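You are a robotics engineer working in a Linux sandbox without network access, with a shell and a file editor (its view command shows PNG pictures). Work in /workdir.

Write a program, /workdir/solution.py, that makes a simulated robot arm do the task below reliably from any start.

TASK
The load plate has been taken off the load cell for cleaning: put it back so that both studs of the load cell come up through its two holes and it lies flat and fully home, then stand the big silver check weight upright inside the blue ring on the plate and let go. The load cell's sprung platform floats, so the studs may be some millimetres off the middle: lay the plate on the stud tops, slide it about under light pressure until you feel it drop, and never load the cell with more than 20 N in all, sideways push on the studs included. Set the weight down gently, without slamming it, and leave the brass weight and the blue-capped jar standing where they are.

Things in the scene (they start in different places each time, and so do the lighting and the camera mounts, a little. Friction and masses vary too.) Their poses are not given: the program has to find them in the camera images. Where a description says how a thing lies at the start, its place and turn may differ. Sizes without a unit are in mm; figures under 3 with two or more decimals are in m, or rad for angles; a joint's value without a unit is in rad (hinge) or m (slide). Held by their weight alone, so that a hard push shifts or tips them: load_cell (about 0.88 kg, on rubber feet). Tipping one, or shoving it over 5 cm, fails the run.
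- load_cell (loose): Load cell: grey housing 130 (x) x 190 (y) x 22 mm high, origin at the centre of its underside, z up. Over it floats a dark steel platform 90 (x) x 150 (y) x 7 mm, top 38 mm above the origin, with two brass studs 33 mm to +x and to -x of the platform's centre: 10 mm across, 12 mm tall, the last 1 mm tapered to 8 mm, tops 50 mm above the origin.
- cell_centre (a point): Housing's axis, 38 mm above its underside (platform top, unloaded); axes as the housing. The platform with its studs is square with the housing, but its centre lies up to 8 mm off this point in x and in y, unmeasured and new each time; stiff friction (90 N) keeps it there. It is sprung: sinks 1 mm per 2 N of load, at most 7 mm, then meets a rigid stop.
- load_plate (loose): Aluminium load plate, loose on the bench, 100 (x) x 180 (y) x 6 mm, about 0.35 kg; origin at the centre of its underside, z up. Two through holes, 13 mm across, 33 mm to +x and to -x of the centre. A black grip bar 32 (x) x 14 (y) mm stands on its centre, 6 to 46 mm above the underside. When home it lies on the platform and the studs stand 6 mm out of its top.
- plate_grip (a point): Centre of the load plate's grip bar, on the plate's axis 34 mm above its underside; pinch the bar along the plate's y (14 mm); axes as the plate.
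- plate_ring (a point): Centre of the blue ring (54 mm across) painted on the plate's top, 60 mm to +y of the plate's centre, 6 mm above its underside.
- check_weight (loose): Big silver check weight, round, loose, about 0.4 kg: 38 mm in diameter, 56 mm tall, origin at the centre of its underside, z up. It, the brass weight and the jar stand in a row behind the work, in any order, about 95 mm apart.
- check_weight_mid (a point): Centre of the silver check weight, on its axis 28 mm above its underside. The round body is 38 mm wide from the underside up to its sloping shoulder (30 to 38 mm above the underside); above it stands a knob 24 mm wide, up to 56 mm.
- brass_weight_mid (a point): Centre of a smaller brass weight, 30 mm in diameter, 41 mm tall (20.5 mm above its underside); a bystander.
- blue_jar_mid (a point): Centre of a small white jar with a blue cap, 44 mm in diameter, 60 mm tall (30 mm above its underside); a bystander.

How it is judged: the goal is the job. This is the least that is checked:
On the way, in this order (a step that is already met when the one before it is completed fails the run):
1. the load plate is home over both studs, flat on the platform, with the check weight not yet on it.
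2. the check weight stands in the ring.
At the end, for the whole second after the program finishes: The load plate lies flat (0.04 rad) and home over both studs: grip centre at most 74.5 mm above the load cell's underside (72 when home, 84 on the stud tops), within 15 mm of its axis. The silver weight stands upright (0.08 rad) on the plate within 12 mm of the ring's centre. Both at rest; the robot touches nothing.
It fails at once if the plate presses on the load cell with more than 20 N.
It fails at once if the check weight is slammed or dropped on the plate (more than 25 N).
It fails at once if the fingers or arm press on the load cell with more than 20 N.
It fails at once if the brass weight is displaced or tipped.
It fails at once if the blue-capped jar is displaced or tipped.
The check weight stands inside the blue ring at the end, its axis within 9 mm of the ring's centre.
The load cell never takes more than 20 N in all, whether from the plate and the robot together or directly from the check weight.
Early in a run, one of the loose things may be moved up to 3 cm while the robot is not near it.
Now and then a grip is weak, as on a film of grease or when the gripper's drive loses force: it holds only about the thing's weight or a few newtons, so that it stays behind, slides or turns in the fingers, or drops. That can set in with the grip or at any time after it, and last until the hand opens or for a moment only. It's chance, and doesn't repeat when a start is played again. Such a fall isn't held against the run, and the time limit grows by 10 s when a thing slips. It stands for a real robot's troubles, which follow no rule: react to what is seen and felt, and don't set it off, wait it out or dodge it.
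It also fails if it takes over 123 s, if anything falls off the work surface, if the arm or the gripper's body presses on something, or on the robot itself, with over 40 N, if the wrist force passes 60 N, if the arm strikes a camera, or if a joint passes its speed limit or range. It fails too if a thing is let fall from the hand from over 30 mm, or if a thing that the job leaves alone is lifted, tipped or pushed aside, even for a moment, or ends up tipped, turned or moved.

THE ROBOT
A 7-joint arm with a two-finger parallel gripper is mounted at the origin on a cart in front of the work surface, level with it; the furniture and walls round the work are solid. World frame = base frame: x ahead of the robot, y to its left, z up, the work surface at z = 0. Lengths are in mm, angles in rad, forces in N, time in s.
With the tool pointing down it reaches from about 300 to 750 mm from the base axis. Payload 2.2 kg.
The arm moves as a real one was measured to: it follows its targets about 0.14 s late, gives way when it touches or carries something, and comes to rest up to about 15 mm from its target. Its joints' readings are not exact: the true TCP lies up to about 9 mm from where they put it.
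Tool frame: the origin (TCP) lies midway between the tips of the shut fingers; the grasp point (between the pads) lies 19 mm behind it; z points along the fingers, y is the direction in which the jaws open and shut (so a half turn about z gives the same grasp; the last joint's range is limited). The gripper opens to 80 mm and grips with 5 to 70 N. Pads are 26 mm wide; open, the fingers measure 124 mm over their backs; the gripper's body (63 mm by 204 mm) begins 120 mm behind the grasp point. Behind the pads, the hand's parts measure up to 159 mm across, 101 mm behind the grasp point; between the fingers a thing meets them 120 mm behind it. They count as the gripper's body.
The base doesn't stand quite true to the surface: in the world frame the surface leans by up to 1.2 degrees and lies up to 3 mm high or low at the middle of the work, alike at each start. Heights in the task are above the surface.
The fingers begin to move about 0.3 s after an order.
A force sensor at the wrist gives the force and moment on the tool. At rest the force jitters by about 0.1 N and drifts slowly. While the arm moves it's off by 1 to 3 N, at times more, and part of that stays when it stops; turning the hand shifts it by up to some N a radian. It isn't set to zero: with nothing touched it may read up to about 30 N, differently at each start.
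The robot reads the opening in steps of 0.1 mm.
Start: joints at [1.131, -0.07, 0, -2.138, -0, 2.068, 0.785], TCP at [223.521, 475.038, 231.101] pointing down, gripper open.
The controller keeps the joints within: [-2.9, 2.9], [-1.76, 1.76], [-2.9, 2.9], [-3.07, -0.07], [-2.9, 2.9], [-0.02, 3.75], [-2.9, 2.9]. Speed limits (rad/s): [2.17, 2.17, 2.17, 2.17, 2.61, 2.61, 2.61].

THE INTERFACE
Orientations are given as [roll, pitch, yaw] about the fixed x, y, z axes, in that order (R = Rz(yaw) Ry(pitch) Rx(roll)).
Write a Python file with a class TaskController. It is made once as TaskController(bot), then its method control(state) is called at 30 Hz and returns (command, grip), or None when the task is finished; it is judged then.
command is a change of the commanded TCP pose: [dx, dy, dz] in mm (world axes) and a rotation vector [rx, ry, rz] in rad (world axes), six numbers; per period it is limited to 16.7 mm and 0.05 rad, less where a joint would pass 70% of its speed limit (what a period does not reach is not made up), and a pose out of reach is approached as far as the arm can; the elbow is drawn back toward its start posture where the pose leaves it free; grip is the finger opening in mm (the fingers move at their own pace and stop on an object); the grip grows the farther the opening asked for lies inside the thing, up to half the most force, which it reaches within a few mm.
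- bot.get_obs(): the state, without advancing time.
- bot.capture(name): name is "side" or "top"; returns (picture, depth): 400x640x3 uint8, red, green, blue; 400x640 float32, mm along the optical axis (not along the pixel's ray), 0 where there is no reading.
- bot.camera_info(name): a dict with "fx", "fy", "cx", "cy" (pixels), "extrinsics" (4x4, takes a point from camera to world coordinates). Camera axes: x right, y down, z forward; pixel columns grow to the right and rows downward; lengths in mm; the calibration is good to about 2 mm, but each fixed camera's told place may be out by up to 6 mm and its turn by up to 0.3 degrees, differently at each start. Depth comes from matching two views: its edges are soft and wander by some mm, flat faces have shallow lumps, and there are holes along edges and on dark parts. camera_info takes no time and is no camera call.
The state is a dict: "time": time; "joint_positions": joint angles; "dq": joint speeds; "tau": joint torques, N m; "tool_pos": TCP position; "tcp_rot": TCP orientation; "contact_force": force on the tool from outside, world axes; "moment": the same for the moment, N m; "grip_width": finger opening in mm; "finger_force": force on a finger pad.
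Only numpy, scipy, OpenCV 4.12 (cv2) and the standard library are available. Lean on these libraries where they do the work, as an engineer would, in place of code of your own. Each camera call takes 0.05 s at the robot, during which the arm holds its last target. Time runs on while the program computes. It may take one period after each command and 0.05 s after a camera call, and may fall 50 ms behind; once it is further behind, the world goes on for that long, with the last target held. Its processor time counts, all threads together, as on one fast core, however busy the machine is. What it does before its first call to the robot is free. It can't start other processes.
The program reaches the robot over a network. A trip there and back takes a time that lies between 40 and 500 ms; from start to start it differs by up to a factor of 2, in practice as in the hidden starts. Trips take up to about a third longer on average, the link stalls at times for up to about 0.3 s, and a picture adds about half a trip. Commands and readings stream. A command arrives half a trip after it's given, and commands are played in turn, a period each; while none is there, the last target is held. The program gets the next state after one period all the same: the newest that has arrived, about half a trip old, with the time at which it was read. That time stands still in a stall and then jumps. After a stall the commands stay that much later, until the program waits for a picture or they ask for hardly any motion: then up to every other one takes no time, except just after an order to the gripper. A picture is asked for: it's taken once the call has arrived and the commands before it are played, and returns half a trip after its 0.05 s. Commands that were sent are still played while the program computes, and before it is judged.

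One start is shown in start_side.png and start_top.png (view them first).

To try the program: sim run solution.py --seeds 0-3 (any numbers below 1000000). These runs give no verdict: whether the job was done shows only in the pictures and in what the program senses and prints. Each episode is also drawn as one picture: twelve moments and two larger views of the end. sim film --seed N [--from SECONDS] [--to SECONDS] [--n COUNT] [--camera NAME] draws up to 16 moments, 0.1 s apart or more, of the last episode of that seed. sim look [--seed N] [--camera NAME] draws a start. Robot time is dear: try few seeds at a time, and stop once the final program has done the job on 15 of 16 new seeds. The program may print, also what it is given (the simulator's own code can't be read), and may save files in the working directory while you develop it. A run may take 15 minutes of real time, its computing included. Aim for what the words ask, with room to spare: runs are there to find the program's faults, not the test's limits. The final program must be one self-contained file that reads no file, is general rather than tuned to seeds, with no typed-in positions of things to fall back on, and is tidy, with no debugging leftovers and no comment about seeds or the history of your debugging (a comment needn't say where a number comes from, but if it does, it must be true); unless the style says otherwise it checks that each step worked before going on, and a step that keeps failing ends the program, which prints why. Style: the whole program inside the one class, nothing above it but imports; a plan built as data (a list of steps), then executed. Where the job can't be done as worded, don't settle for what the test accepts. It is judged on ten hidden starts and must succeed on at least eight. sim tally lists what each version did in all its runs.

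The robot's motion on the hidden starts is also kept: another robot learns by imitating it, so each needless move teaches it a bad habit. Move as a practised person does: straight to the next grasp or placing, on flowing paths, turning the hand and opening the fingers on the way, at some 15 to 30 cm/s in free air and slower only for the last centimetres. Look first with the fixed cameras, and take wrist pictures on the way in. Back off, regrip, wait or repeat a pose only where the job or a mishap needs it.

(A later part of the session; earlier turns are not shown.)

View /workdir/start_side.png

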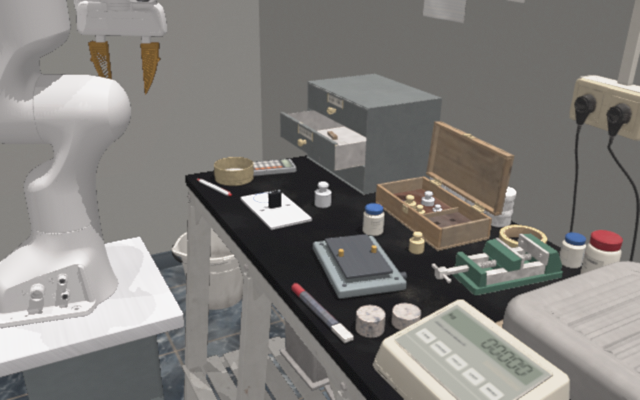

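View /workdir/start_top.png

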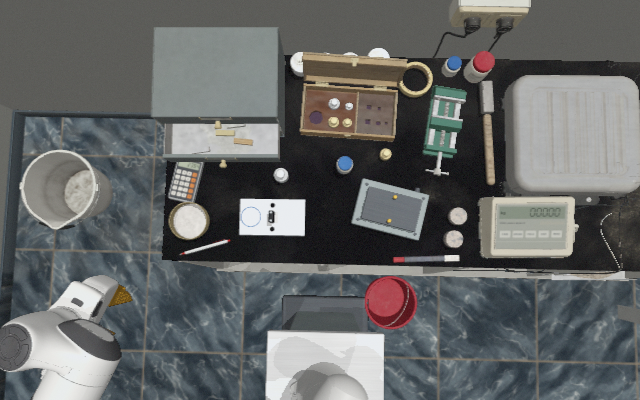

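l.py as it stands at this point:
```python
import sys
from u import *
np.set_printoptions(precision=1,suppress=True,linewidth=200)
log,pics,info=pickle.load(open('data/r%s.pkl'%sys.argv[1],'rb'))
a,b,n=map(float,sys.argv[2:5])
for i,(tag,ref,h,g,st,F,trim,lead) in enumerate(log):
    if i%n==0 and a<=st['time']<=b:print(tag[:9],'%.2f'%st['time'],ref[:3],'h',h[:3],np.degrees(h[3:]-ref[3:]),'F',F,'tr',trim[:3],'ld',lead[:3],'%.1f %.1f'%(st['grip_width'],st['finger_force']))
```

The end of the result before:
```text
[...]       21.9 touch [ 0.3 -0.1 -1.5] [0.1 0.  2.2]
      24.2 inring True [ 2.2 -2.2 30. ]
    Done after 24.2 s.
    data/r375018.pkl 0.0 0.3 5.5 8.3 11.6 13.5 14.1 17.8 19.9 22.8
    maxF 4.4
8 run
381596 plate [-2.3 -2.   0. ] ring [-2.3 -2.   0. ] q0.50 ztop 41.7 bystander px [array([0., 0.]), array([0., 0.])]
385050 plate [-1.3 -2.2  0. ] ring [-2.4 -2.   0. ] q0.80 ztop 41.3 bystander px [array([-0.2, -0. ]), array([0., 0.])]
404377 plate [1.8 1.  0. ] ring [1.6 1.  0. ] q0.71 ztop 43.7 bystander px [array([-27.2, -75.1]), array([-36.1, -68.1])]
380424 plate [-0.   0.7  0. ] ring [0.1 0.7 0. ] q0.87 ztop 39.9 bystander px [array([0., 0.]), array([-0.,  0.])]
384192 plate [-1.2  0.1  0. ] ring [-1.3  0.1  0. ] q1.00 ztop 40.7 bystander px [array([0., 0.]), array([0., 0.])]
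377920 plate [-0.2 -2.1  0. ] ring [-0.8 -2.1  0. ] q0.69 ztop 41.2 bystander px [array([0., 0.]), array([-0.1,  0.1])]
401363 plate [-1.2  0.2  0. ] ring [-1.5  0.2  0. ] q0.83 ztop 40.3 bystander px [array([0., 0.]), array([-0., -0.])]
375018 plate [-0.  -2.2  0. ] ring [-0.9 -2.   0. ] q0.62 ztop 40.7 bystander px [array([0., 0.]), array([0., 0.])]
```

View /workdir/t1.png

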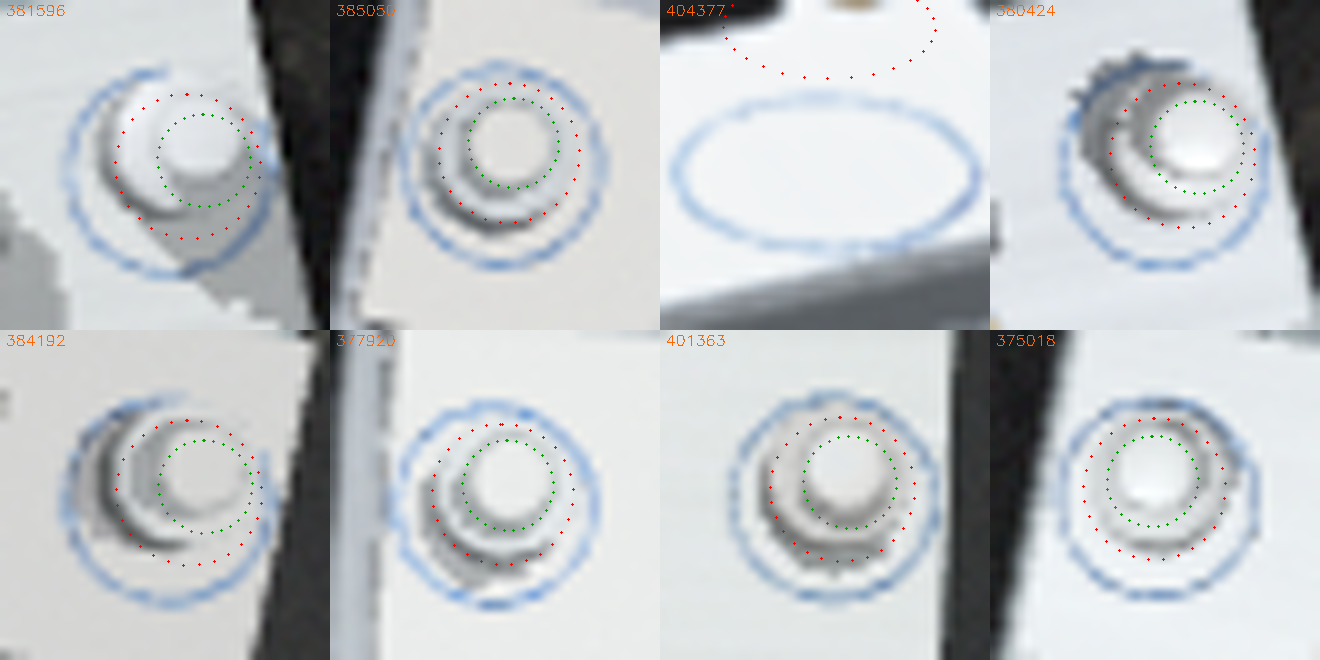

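```bash
cd /workdir; python3 l.py 404377 26.5 28.5 3; python3 l.py 404377 32.6 34.1 2; python3 l.py 401363 4 9 4;python3 l.py 377920 4 8 4; sim film --seed 17 --from 4.5 --to 8.3 --n 12 --camera side
```

```text
grasp wei 26.56 [608.2 -91.2  10. ] h [606.2 -93.5   8.6] [ 0.1  0.  -0. ] F [ 0.6  0.6 -0.4] tr [-0.9 -2.5  2.4] ld [ 3.1 -3.7 -2.9] 39.7 0.5
carry wei 26.66 [608.2 -91.2  10. ] h [606.3 -93.3   8.6] [0.1 0.1 0. ] F [-1.5  0.2  1.9] tr [-0.9 -2.4  2.4] ld [ 3.8 -3.8 -1.3] 34.0 34.9
carry wei 26.76 [608.2 -91.2  10.3] h [606.3 -93.3   8.6] [0.1 0.1 0. ] F [-1.5  0.4  1.4] tr [-0.7 -2.2  2.5] ld [ 4.6 -3.8  1.4] 34.0 34.9
carry wei 26.86 [608.2 -91.2  12.8] h [606.5 -93.4   8.8] [0.1 0.1 0. ] F [-0.8  0.2  0.4] tr [-0.5 -2.   2.6] ld [ 2.1 -3.3  5.5] 34.1 12.7
carry wei 26.89 [608.2 -91.2  19.7] h [606.5 -93.4   8.8] [0.1 0.1 0. ] F [-0.4  0.3  0.4] tr [-0.4 -1.8  2.7] ld [ 1.2 -3.   6.9] 34.2 12.3
carry wei 27.06 [608.2 -91.2  31.9] h [606.6 -93.4   8.8] [0.1 0.1 0. ] F [-1.   0.3 -0. ] tr [-0.2 -1.6  2.8] ld [ 0.7 -2.6  7.3] 34.2 12.2
carry wei 27.17 [608.2 -91.2  47.9] h [607.2 -93.5   9.3] [0.  0.1 0. ] F [-1.1  0.2  0.4] tr [-0.2 -1.5  2.9] ld [-0.8 -1.9  7.4] 34.1 12.2
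carry wei 27.26 [608.2 -91.2  65.2] h [607.6 -93.6   9.6] [-0.   0.2 -0. ] F [-1.   0.  -0.1] tr [-0.2 -1.4  2.9] ld [-3.1 -1.1  7.4] 34.0 12.2
carry wei 27.36 [608.2 -91.2  82.4] h [607.7 -93.7  10.3] [ 0.1  0.1 -0. ] F [-1.  -0.  -0.5] tr [-0.2 -1.4  2.9] ld [-4.8 -0.3  7.4] 34.0 12.2
carry wei 27.47 [608.2 -91.2  97.3] h [608.2 -93.7  12.6] [ 0.2 -0.1 -0. ] F [-0.9  0.3 -0.9] tr [-0.2 -1.3  2.9] ld [-5.2  0.2  7.4] 33.7 12.2
carry wei 27.56 [607.9 -91.4 107.9] h [608.7 -93.8  17.7] [ 0.3 -0.2 -0. ] F [-1.  -0.6 -1.4] tr [-0.2 -1.3  2.9] ld [-5.3  0.5  7.3] 33.2 12.2
carry wei 27.65 [605.8 -93.6 113.1] h [609.1 -94.   26.9] [ 0.4 -0.3 -0. ] F [-0.5 -0.8 -1.8] tr [-0.2 -1.3  2.9] ld [-5.4  0.1  7.3] 31.5 12.1
grasp wei 27.77 [605.8 -93.6 113.1] h [610.  -94.1  45.5] [ 0.3 -0.1  0. ] F [ 0.   1.1 -2.3] tr [-0.2 -1.2  2.9] ld [-5.4 -0.1  7.1] 18.0 12.1
grasp wei 27.85 [605.8 -93.6 113.1] h [610.  -93.7  61.4] [0.2 0.  0. ] F [ 0.8 -0.  -0.1] tr [-0.2 -1.2  2.9] ld [-5.4 -0.2  7. ] 6.6 0.0
grasp wei 27.97 [605.8 -93.6 113.1] h [608.7 -93.1  84.5] [0.1 0.2 0.1] F [0.1 0.6 0.3] tr [-0.2 -1.2  2.9] ld [-5.4 -0.1  6.8] 0.6 0.0
grasp wei 28.07 [605.8 -93.6 113.1] h [607.1 -92.8 101.5] [-0.   0.3  0.1] F [-0.1  0.5 -0. ] tr [-0.2 -1.2  2.9] ld [-5.3 -0.1  6.6] 0.5 0.0
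grasp wei 28.13 [605.8 -93.6 113.1] h [606.2 -92.7 110.2] [-0.1  0.3  0.1] F [-0.7 -0.2 -0.2] tr [-0.2 -1.2  2.9] ld [-5.3 -0.1  6.5] 0.5 0.0
grasp wei 28.26 [605.8 -93.6 113.1] h [605.1 -93.2 119.2] [-0.1  0.5  0. ] F [-0.8  0.1  0.7] tr [-0.2 -1.2  2.9] ld [-5.3 -0.1  6.4] 0.5 0.0
grasp wei 28.36 [605.8 -93.6 113.1] h [605.  -93.9 120.3] [-0.1  0.5 -0. ] F [-0.5 -0.1 -0.5] tr [-0.2 -1.2  2.9] ld [-5.3 -0.1  6.4] 0.5 0.0
grasp wei 28.46 [605.8 -93.6 113.1] h [604.8 -94.2 120.2] [-0.1  0.5 -0.1] F [-0.6 -0.2 -0.1] tr [-0.2 -1.2  2.9] ld [-5.3 -0.1  6.4] 0.5 0.0
grasp wei 32.61 [606.6 -91.5  10. ] h [606.1 -92.3   8.1] [0.1 0.1 0.1] F [ 0.1  0.1 -0.5] tr [0.3 0.2 1.8] ld [ 0.8  3.5 -3. ] 61.6 0.0
grasp wei 32.67 [606.6 -91.5  10. ] h [606.2 -92.3   8.1] [0.1 0.1 0.1] F [ 0.1  0.2 -0.4] tr [0.3 0.2 1.8] ld [ 0.8  3.5 -3. ] 57.3 0.0
grasp wei 32.73 [606.6 -91.5  10. ] h [606.1 -92.3   8.1] [0.1 0.1 0.1] F [ 0.   0.1 -0.3] tr [0.3 0.2 1.8] ld [ 0.8  3.5 -3. ] 52.7 0.0
grasp wei 32.83 [606.6 -91.5  10. ] h [606.2 -92.3   8.1] [0.1 0.1 0.1] F [ 0.2  0.1 -0.4] tr [0.3 0.2 1.8] ld [ 0.8  3.5 -3. ] 42.1 0.0
grasp wei 32.88 [606.6 -91.5  10. ] h [606.6 -92.1   8.2] [0.  0.1 0.1] F [ 0.6  0.4 -0. ] tr [0.3 0.2 1.8] ld [ 0.8  3.5 -3. ] 37.2 0.2
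carry wei 32.96 [606.6 -91.5  10. ] h [606.7 -91.9   8.2] [0.  0.1 0.1] F [-0.1 -0.2 -0.3] tr [0.3 0.2 1.8] ld [ 1.2  3.4 -1.3] 32.5 34.9
carry wei 33.02 [606.6 -91.5  10.1] h [606.7 -91.9   8.2] [0.  0.1 0.1] F [ 0.  -0.1 -0.3] tr [0.3 0.2 2. ] ld [1.  3.5 1. ] 32.5 34.9
carry wei 33.09 [606.6 -91.5  10.8] h [606.8 -91.9   8.2] [-0.   0.2  0.1] F [-0.2  0.2  1.8] tr [0.3 0.2 2.1] ld [-1.5  3.9  4.1] 33.3 22.2
carry wei 33.15 [606.6 -91.5  12.7] h [606.8 -91.9   8.2] [-0.   0.2  0.1] F [-0.5  0.2  1.4] tr [0.3 0.2 2.2] ld [-3.4  4.2  6. ] 33.5 19.5
carry wei 33.22 [606.6 -91.5  16.8] h [606.8 -91.9   8.2] [-0.   0.2  0.1] F [-0.4  0.   1.4] tr [0.3 0.2 2.3] ld [-4.2  4.4  6.8] 33.5 19.2
carry wei 33.27 [606.6 -91.5  23.1] h [606.8 -91.9   8.2] [-0.   0.2  0.1] F [-0.4  0.1  1.4] tr [0.3 0.2 2.4] ld [-4.5  4.5  7.2] 33.5 19.2
carry wei 33.35 [606.6 -91.5  31.8] h [606.8 -91.9   8.2] [-0.   0.2  0.1] F [-0.5  0.1  1.4] tr [0.3 0.2 2.5] ld [-4.6  4.6  7.3] 33.5 19.2
carry wei 33.43 [606.6 -91.5  42.2] h [606.8 -91.9   8.2] [-0.   0.2  0.1] F [-0.6  0.1  1.3] tr [0.3 0.2 2.5] ld [-4.7  4.6  7.4] 33.5 19.2
carry wei 33.48 [606.6 -91.5  53.4] h [606.9 -91.9   8.3] [-0.   0.2  0.1] F [-0.6  0.4  0. ] tr [0.3 0.2 2.6] ld [-4.7  4.6  7.4] 33.5 19.2
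carry wei 33.57 [606.6 -91.5  65. ] h [607.2 -91.8   9.1] [-0.1  0.2  0.2] F [-0.3  0.4 -1. ] tr [0.3 0.2 2.6] ld [-4.7  4.6  7.4] 33.4 19.2
carry wei 33.63 [606.6 -91.5  76.5] h [607.2 -91.8  10.5] [-0.1  0.2  0.2] F [-0.1  0.2 -2.3] tr [0.3 0.2 2.6] ld [-4.7  4.6  7.4] 33.3 19.2
carry wei 33.69 [606.6 -91.5  87.4] h [607.1 -91.7  13. ] [-0.   0.2  0.2] F [ 0.1  0.9 -2.8] tr [0.3 0.2 2.6] ld [-4.7  4.6  7.4] 33.0 19.2
carry wei 33.74 [606.6 -91.5  97. ] h [606.9 -91.7  16.2] [-0.   0.2  0.2] F [ 0.5  0.1 -2.4] tr [0.3 0.2 2.6] ld [-4.7  4.6  7.4] 32.6 19.2
carry wei 33.83 [606.6 -91.6 104.5] h [606.5 -91.7  25.1] [0.  0.1 0.2] F [ 0.1  0.  -2. ] tr [0.3 0.2 2.6] ld [-4.6  4.5  7.3] 31.1 19.2
carry wei 33.89 [606.4 -91.8 107.4] h [606.7 -91.4  33.1] [-0.   0.1  0.1] F [ 1.3 -0.3  1.3] tr [0.3 0.2 2.6] ld [-4.7  4.4  7.3] 25.4 6.3
carry wei 33.96 [606.4 -91.8 107.5] h [606.3 -91.3  44.4] [0.  0.1 0.1] F [ 0.7 -0.1 -2. ] tr [0.3 0.2 2.6] ld [-4.7  4.4  7.2] 16.9 19.1
grasp pla 4.12 [562.9 191.6  56. ] h [556.3 193.6  60. ] [-0.4  0.4 -0.3] F [-0.3  0.3 -0.2] tr [-0.4  0.6  2. ] ld [ 6.4  3.3 -2.7] 52.0 0.0
grasp pla 4.25 [564.9 192.2  45.9] h [558.8 192.8  61.5] [-0.3  0.3 -0.1] F [0.  0.1 0.6] tr [-0.4  0.6  2.3] ld [ 6.5  3.4 -2.7] 52.0 0.0
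grasp pla 4.38 [567.  192.8  35. ] h [561.3 191.6  63. ] [-0.2  0.1  0.1] F [ 0.2 -0.1  0.4] tr [-0.3  0.5  2.3] ld [ 6.5  3.4 -2.7] 52.0 0.0
grasp pla 4.51 [568.8 193.3  25.4] h [561.4 191.6  62.1] [-0.1  0.1  0.1] F [-0.4 -0.1  0. ] tr [-0.3  0.5  2.3] ld [ 6.5  3.5 -2.7] 52.0 0.0
grasp pla 4.65 [570.  193.7  19.4] h [561.9 192.6  57. ] [-0.   0.   0.2] F [-0.1  0.3 -0.5] tr [-0.3  0.5  2.3] ld [ 6.5  3.5 -2.7] 52.0 0.0
grasp pla 4.78 [570.4 193.8  17.4] h [562.8 193.3  48.2] [0.  0.  0.2] F [ 0.4  0.2 -0.4] tr [-0.2  0.4  2.3] ld [ 6.5  3.6 -2.8] 52.0 0.0
grasp pla 4.92 [570.4 193.8  17.3] h [564.6 193.7  35.9] [-0.   0.   0.3] F [ 1.   0.9 -0.3] tr [-0.1  0.4  2.3] ld [ 6.5  3.6 -2.9] 52.0 0.0
grasp pla 5.05 [570.4 193.8  17.3] h [566.6 193.9  25.3] [-0.1  0.1  0.3] F [ 0.7 -0.1 -0.6] tr [0.1 0.3 2.4] ld [ 6.1  3.6 -3. ] 52.0 0.0
grasp pla 5.75 [570.4 193.8  17.3] h [570.8 195.6  16.2] [0.2 0.1 0.1] F [-0.1  0.  -0.3] tr [0.1 0.3 2.4] ld [ 6.   3.6 -3.1] 51.6 0.0
grasp pla 5.88 [570.4 193.8  17.3] h [570.8 195.7  16.2] [0.2 0.1 0.1] F [-0.1  0.1 -0.3] tr [0.1 0.3 2.4] ld [ 5.9  3.7 -3.1] 41.2 0.0
grasp pla 5.92 [570.4 193.8  17.3] h [570.8 195.7  16.2] [0.2 0.1 0.1] F [-0.1 -0.  -0.3] tr [0.1 0.3 2.4] ld [ 5.9  3.7 -3.1] 37.1 0.0
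grasp pla 6.15 [570.4 193.8  17.3] h [570.7 195.7  16.2] [0.3 0.1 0.1] F [ 0.1 -0.3 -0.3] tr [0.1 0.3 2.4] ld [ 5.9  3.7 -3.1] 14.6 0.2
carry pla 6.28 [570.4 193.8  17.7] h [570.8 195.7  16.1] [0.3 0.1 0. ] F [-1.1 -0.1  1.1] tr [0.1 0.1 2.5] ld [5.1 2.8 2.3] 12.0 35.0
carry pla 6.42 [570.4 193.8  22.3] h [570.8 195.7  16.1] [0.3 0.1 0. ] F [-2.1 -0.8  3. ] tr [ 0.1 -0.1  2.6] ld [-0.7 -1.3  6.3] 12.0 35.0
carry pla 6.55 [570.4 193.8  36.8] h [570.9 195.7  16.1] [ 0.4  0.1 -0. ] F [-1.5 -0.6  2. ] tr [ 0.  -0.3  2.7] ld [-3.7 -2.8  7.1] 12.1 35.0
carry pla 6.68 [570.4 193.8  59.8] h [570.9 195.8  16.1] [ 0.5  0.1 -0.1] F [-1.3 -0.7  1.8] tr [ 0.  -0.5  2.8] ld [-4.2 -3.1  7.3] 12.1 35.0
carry pla 6.80 [570.4 193.8  82.9] h [571.  195.8  16.2] [ 0.5  0.1 -0.1] F [-0.8 -0.2 -0.1] tr [ 0.  -0.5  2.8] ld [-4.3 -3.1  7.3] 12.1 35.0
carry pla 6.93 [570.2 192.8  97.4] h [571.1 195.7  16.3] [0.4 0.1 0.2] F [-0.1 -0.2 -3.1] tr [-0.  -0.6  2.9] ld [-4.4 -3.2  7.3] 12.1 35.0
carry pla 7.08 [568.6 184.6 102.6] h [570.8 194.8  18.3] [-0.   0.2  1.3] F [-0.1  0.4 -5.3] tr [-0.  -0.6  2.9] ld [-3.7 -3.6  7.3] 11.9 35.0
carry pla 7.22 [564.7 164.2 104.4] h [570.  193.6  30.3] [-0.2  0.5  3.5] F [-0.1  0.3 -4.9] tr [-0.  -0.6  3. ] ld [-2.1 -2.   7.3] 11.9 35.0
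carry pla 7.35 [559.  134.8 106.4] h [569.5 193.3  53.2] [-0.3  0.5  6.7] F [ 0.4  0.8 -4.7] tr [ 0.  -0.6  3. ] ld [-1.8 -1.5  7.1] 11.9 35.0
carry pla 7.47 [552.9 103.3 108.6] h [568.7 193.5  76.2] [-0.1  0.4 10. ] F [ 0.2  0.8 -4.1] tr [ 0.  -0.6  3. ] ld [-1.7 -1.5  6.9] 11.9 35.0
carry pla 7.60 [546.8  71.9 110.8] h [567.5 192.5  94.7] [ 0.   0.3 13.1] F [  4.7   2.6 -16.4] tr [ 0.  -0.6  3. ] ld [-1.1 -3.3  6.8] 12.1 34.9
carry pla 7.73 [540.9  41.4 112.9] h [563.8 184.3  92.7] [ 0.1  0.9 15.3] F [-1.   1.3 -5.5] tr [ 0.1 -0.6  3. ] ld [-0.9 -3.9  6.7] 11.9 35.0
carry pla 7.88 [536.4  18.1 114.5] h [563.5 162.5  93.2] [ 0.1  0.9 15.3] F [ 1.8  1.7 -8.4] tr [ 0.1 -0.6  3.1] ld [-0.9 -3.9  6.7] 11.9 35.0
carry pla 8.02 [534.3   7.1 115.2] h [559.5 129.   93.8] [ 0.2  1.1 13.1] F [ 1.7 -0.3 -8. ] tr [ 0.1 -0.6  3.2] ld [-1.1 -3.8  6.7] 11.9 35.0
carry pla 8.14 [533.9   5.  115.4] h [553.4  96.6  94.8] [ 0.2  1.3 10.2] F [ 0.  -1.  -5.6] tr [ 0.1 -0.6  3.3] ld [-1.2 -3.6  6.7] 11.9 35.0
lay plate 8.28 [533.9   5.  115.4] h [549.5  60.1 101.6] [-0.1  0.7  6.6] F [ 0.9 -0.8 -3.6] tr [ 0.  -0.6  3.5] ld [-1.3 -3.3  6.7] 11.9 35.0
lay plate 8.42 [533.9   5.  115.4] h [532.9   4.4 111. ] [0.2 0.4 0.1] F [0.1 0.6 0.8] tr [-0.1 -0.5  3.8] ld [-1.6 -2.8  6.6] 11.9 35.0
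grasp pla 4.02 [565.6 193.2  40.4] h [562.  196.6  56.7] [-0.   0.1  0.1] F [ 0.1  0.3 -0.6] tr [-1.9  0.   1.6] ld [ 6.   3.3 -2.8] 52.0 0.0
grasp pla 4.16 [567.6 193.8  29.9] h [561.4 196.4  54.7] [ 0.2 -0.1 -0.1] F [ 0.5 -0.3  0.2] tr [-1.9 -0.3  1.6] ld [ 6.4  3.5 -2.8] 52.0 0.0
grasp pla 4.30 [569.2 194.3  21.8] h [562.2 194.9  49.6] [ 0.3 -0.1 -0.2] F [ 0.2 -0.3  0.9] tr [-1.8 -0.5  1.6] ld [ 6.5  3.5 -2.8] 52.0 0.0
grasp pla 4.42 [569.9 194.6  18. ] h [562.7 194.   40.5] [ 0.2 -0.  -0.2] F [ 0.1 -0.   1. ] tr [-1.7 -0.5  1.6] ld [ 6.5  3.6 -2.9] 52.0 0.0
grasp pla 4.56 [570.  194.6  17.3] h [563.9 193.8  29.2] [ 0.   0.1 -0.1] F [ 0.8 -0.2  0.4] tr [-1.5 -0.5  1.7] ld [ 6.5  3.6 -3. ] 52.0 0.0
grasp pla 4.69 [570.  194.6  17.3] h [568.5 195.5  15.2] [ 0.1  0.1 -0.2] F [ 0.4 -0.3  0.1] tr [-1.3 -0.5  1.7] ld [ 6.2  3.7 -3.1] 52.0 0.0
grasp pla 5.15 [570.  194.6  17.3] h [569.1 195.6  15.6] [ 0.2  0.1 -0.2] F [ 0.5 -0.1  0.3] tr [-1.3 -0.5  1.7] ld [ 6.1  3.8 -3.1] 52.0 0.0
grasp pla 5.29 [570.  194.6  17.3] h [569.1 195.8  15.6] [ 0.2  0.1 -0.2] F [0.5 0.  0.2] tr [-1.3 -0.5  1.7] ld [ 6.1  3.8 -3.1] 42.7 0.0
grasp pla 5.42 [570.  194.6  17.3] h [568.9 196.2  15.5] [ 0.2  0.1 -0.2] F [ 0.5 -0.2  0.2] tr [-1.3 -0.5  1.7] ld [ 6.1  3.8 -3.1] 30.5 0.0
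grasp pla 5.55 [570.  194.6  17.3] h [568.8 196.3  15.4] [ 0.3  0.1 -0.3] F [ 0.8 -0.3  0.3] tr [-1.3 -0.5  1.7] ld [ 6.1  3.8 -3.1] 17.2 0.0
carry pla 5.69 [570.  194.6  17.4] h [568.9 196.1  15.4] [ 0.4  0.1 -0.4] F [ 0.1 -0.4  1.3] tr [-1.2 -0.7  1.9] ld [6.8 3.3 0.8] 12.1 35.0
carry pla 5.83 [570.  194.6  20.4] h [569.  196.2  15.4] [ 0.5  0.1 -0.4] F [ 0.1 -0.6  1.2] tr [-1.1 -0.9  2.1] ld [ 2.5 -0.1  5.7] 12.1 35.0
carry pla 5.96 [570.  194.6  32. ] h [569.2 196.3  15.4] [ 0.6  0.1 -0.4] F [ 0.3  0.3 -1. ] tr [-1.  -1.1  2.4] ld [-2.4 -2.3  7. ] 12.1 35.0
carry pla 6.08 [570.  194.6  53.3] h [569.3 196.1  15.5] [0.3 0.1 0.1] F [ 0.4  0.3 -2.1] tr [-1.  -1.2  2.5] ld [-4.  -2.9  7.3] 12.1 35.0
carry pla 6.22 [570.  194.6  77.1] h [568.9 194.8  17.3] [-0.2  0.3  0.2] F [ 0.3 -0.1 -4.3] tr [-0.9 -1.2  2.6] ld [-4.2 -3.1  7.3] 12.0 35.0
carry pla 6.36 [570.  194.2  94. ] h [568.7 193.5  28.3] [-0.4  0.5  0.2] F [ 0.9 -0.4 -4.2] tr [-0.9 -1.2  2.6] ld [-4.3 -3.1  7.3] 12.0 35.0
carry pla 6.49 [569.4 188.3 101. ] h [568.5 193.1  50.5] [-0.4  0.5  0.6] F [ 1.6 -0.9 -3.9] tr [-0.9 -1.2  2.5] ld [-3.9 -3.9  7.1] 12.0 35.0
carry pla 6.62 [567.4 170.3 102.6] h [567.8 193.6  76.6] [-0.2  0.3  1.9] F [ 0.2 -0.3 -2.9] tr [-0.9 -1.2  2.6] ld [-2.3 -2.1  7. ] 12.0 35.0
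carry pla 6.74 [564.3 141.5 103.8] h [567.  193.1  93.6] [-0.1  0.1  3.8] F [  3.7   1.9 -12.7] tr [-0.8 -1.1  2.6] ld [-1.8 -1.4  6.8] 12.1 35.0
carry pla 6.89 [560.8 109.  105.2] h [562.8 183.6  92. ] [-0.   0.9  5.4] F [ 0.2  1.4 -4.4] tr [-0.7 -1.1  2.6] ld [-1.7 -1.2  6.7] 12.0 35.0
carry pla 7.03 [557.3  76.4 106.7] h [564.7 162.7  92.2] [-0.1  0.8  6.1] F [ 0.7  2.7 -6.1] tr [-0.6 -1.   2.8] ld [-1.7 -1.1  6.7] 12.0 35.0
carry pla 7.16 [553.8  43.8 108.1] h [564.1 129.8  92.3] [-0.3  0.9  6.4] F [ 0.9  1.7 -6.8] tr [-0.6 -1.   2.9] ld [-1.7 -1.   6.7] 12.0 35.0
carry pla 7.28 [550.3  11.2 109.5] h [560.9  95.6  93.1] [-0.4  1.1  6.6] F [-1.5 -0.4 -4.7] tr [-0.6 -1.   2.9] ld [-1.6 -0.8  6.7] 12.0 35.0
carry pla 7.42 [546.8 -21.4 110.9] h [559.2  61.5  98.4] [-0.5  0.7  6.6] F [ 0.3 -0.1 -3.1] tr [-0.6 -1.   3. ] ld [-1.6 -0.6  6.6] 12.0 35.0
carry pla 7.55 [543.3 -53.9 112.3] h [556.2  29.8 103.8] [-0.4  0.3  6.6] F [-1.  -0.1 -2.7] tr [-0.7 -1.   3. ] ld [-1.6 -0.5  6.6] 12.0 35.0
carry pla 7.69 [540.2 -82.8 113.5] h [551.5  -3.9 106.7] [-0.3  0.2  6.2] F [ 1.   0.7 -4.3] tr [-0.7 -1.   3. ] ld [-2.2 -0.3  6.6] 12.0 35.0
carry pla 7.82 [ 538.3 -100.8  114.3] h [547.2 -34.2 107.8] [-0.3  0.2  5.3] F [-0.6  0.3 -4.2] tr [-0.7 -1.   3.1] ld [-3.8  0.1  6.5] 12.0 35.0
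carry pla 7.96 [ 537.7 -106.6  114.5] h [542.9 -68.2 109. ] [-0.3  0.1  3.3] F [-0.4 -0.7 -3.5] tr [-0.7 -1.   3.1] ld [-4.1  0.5  6.5] 12.0 35.0
picture: /workdir/pics/part_1_17.png
```

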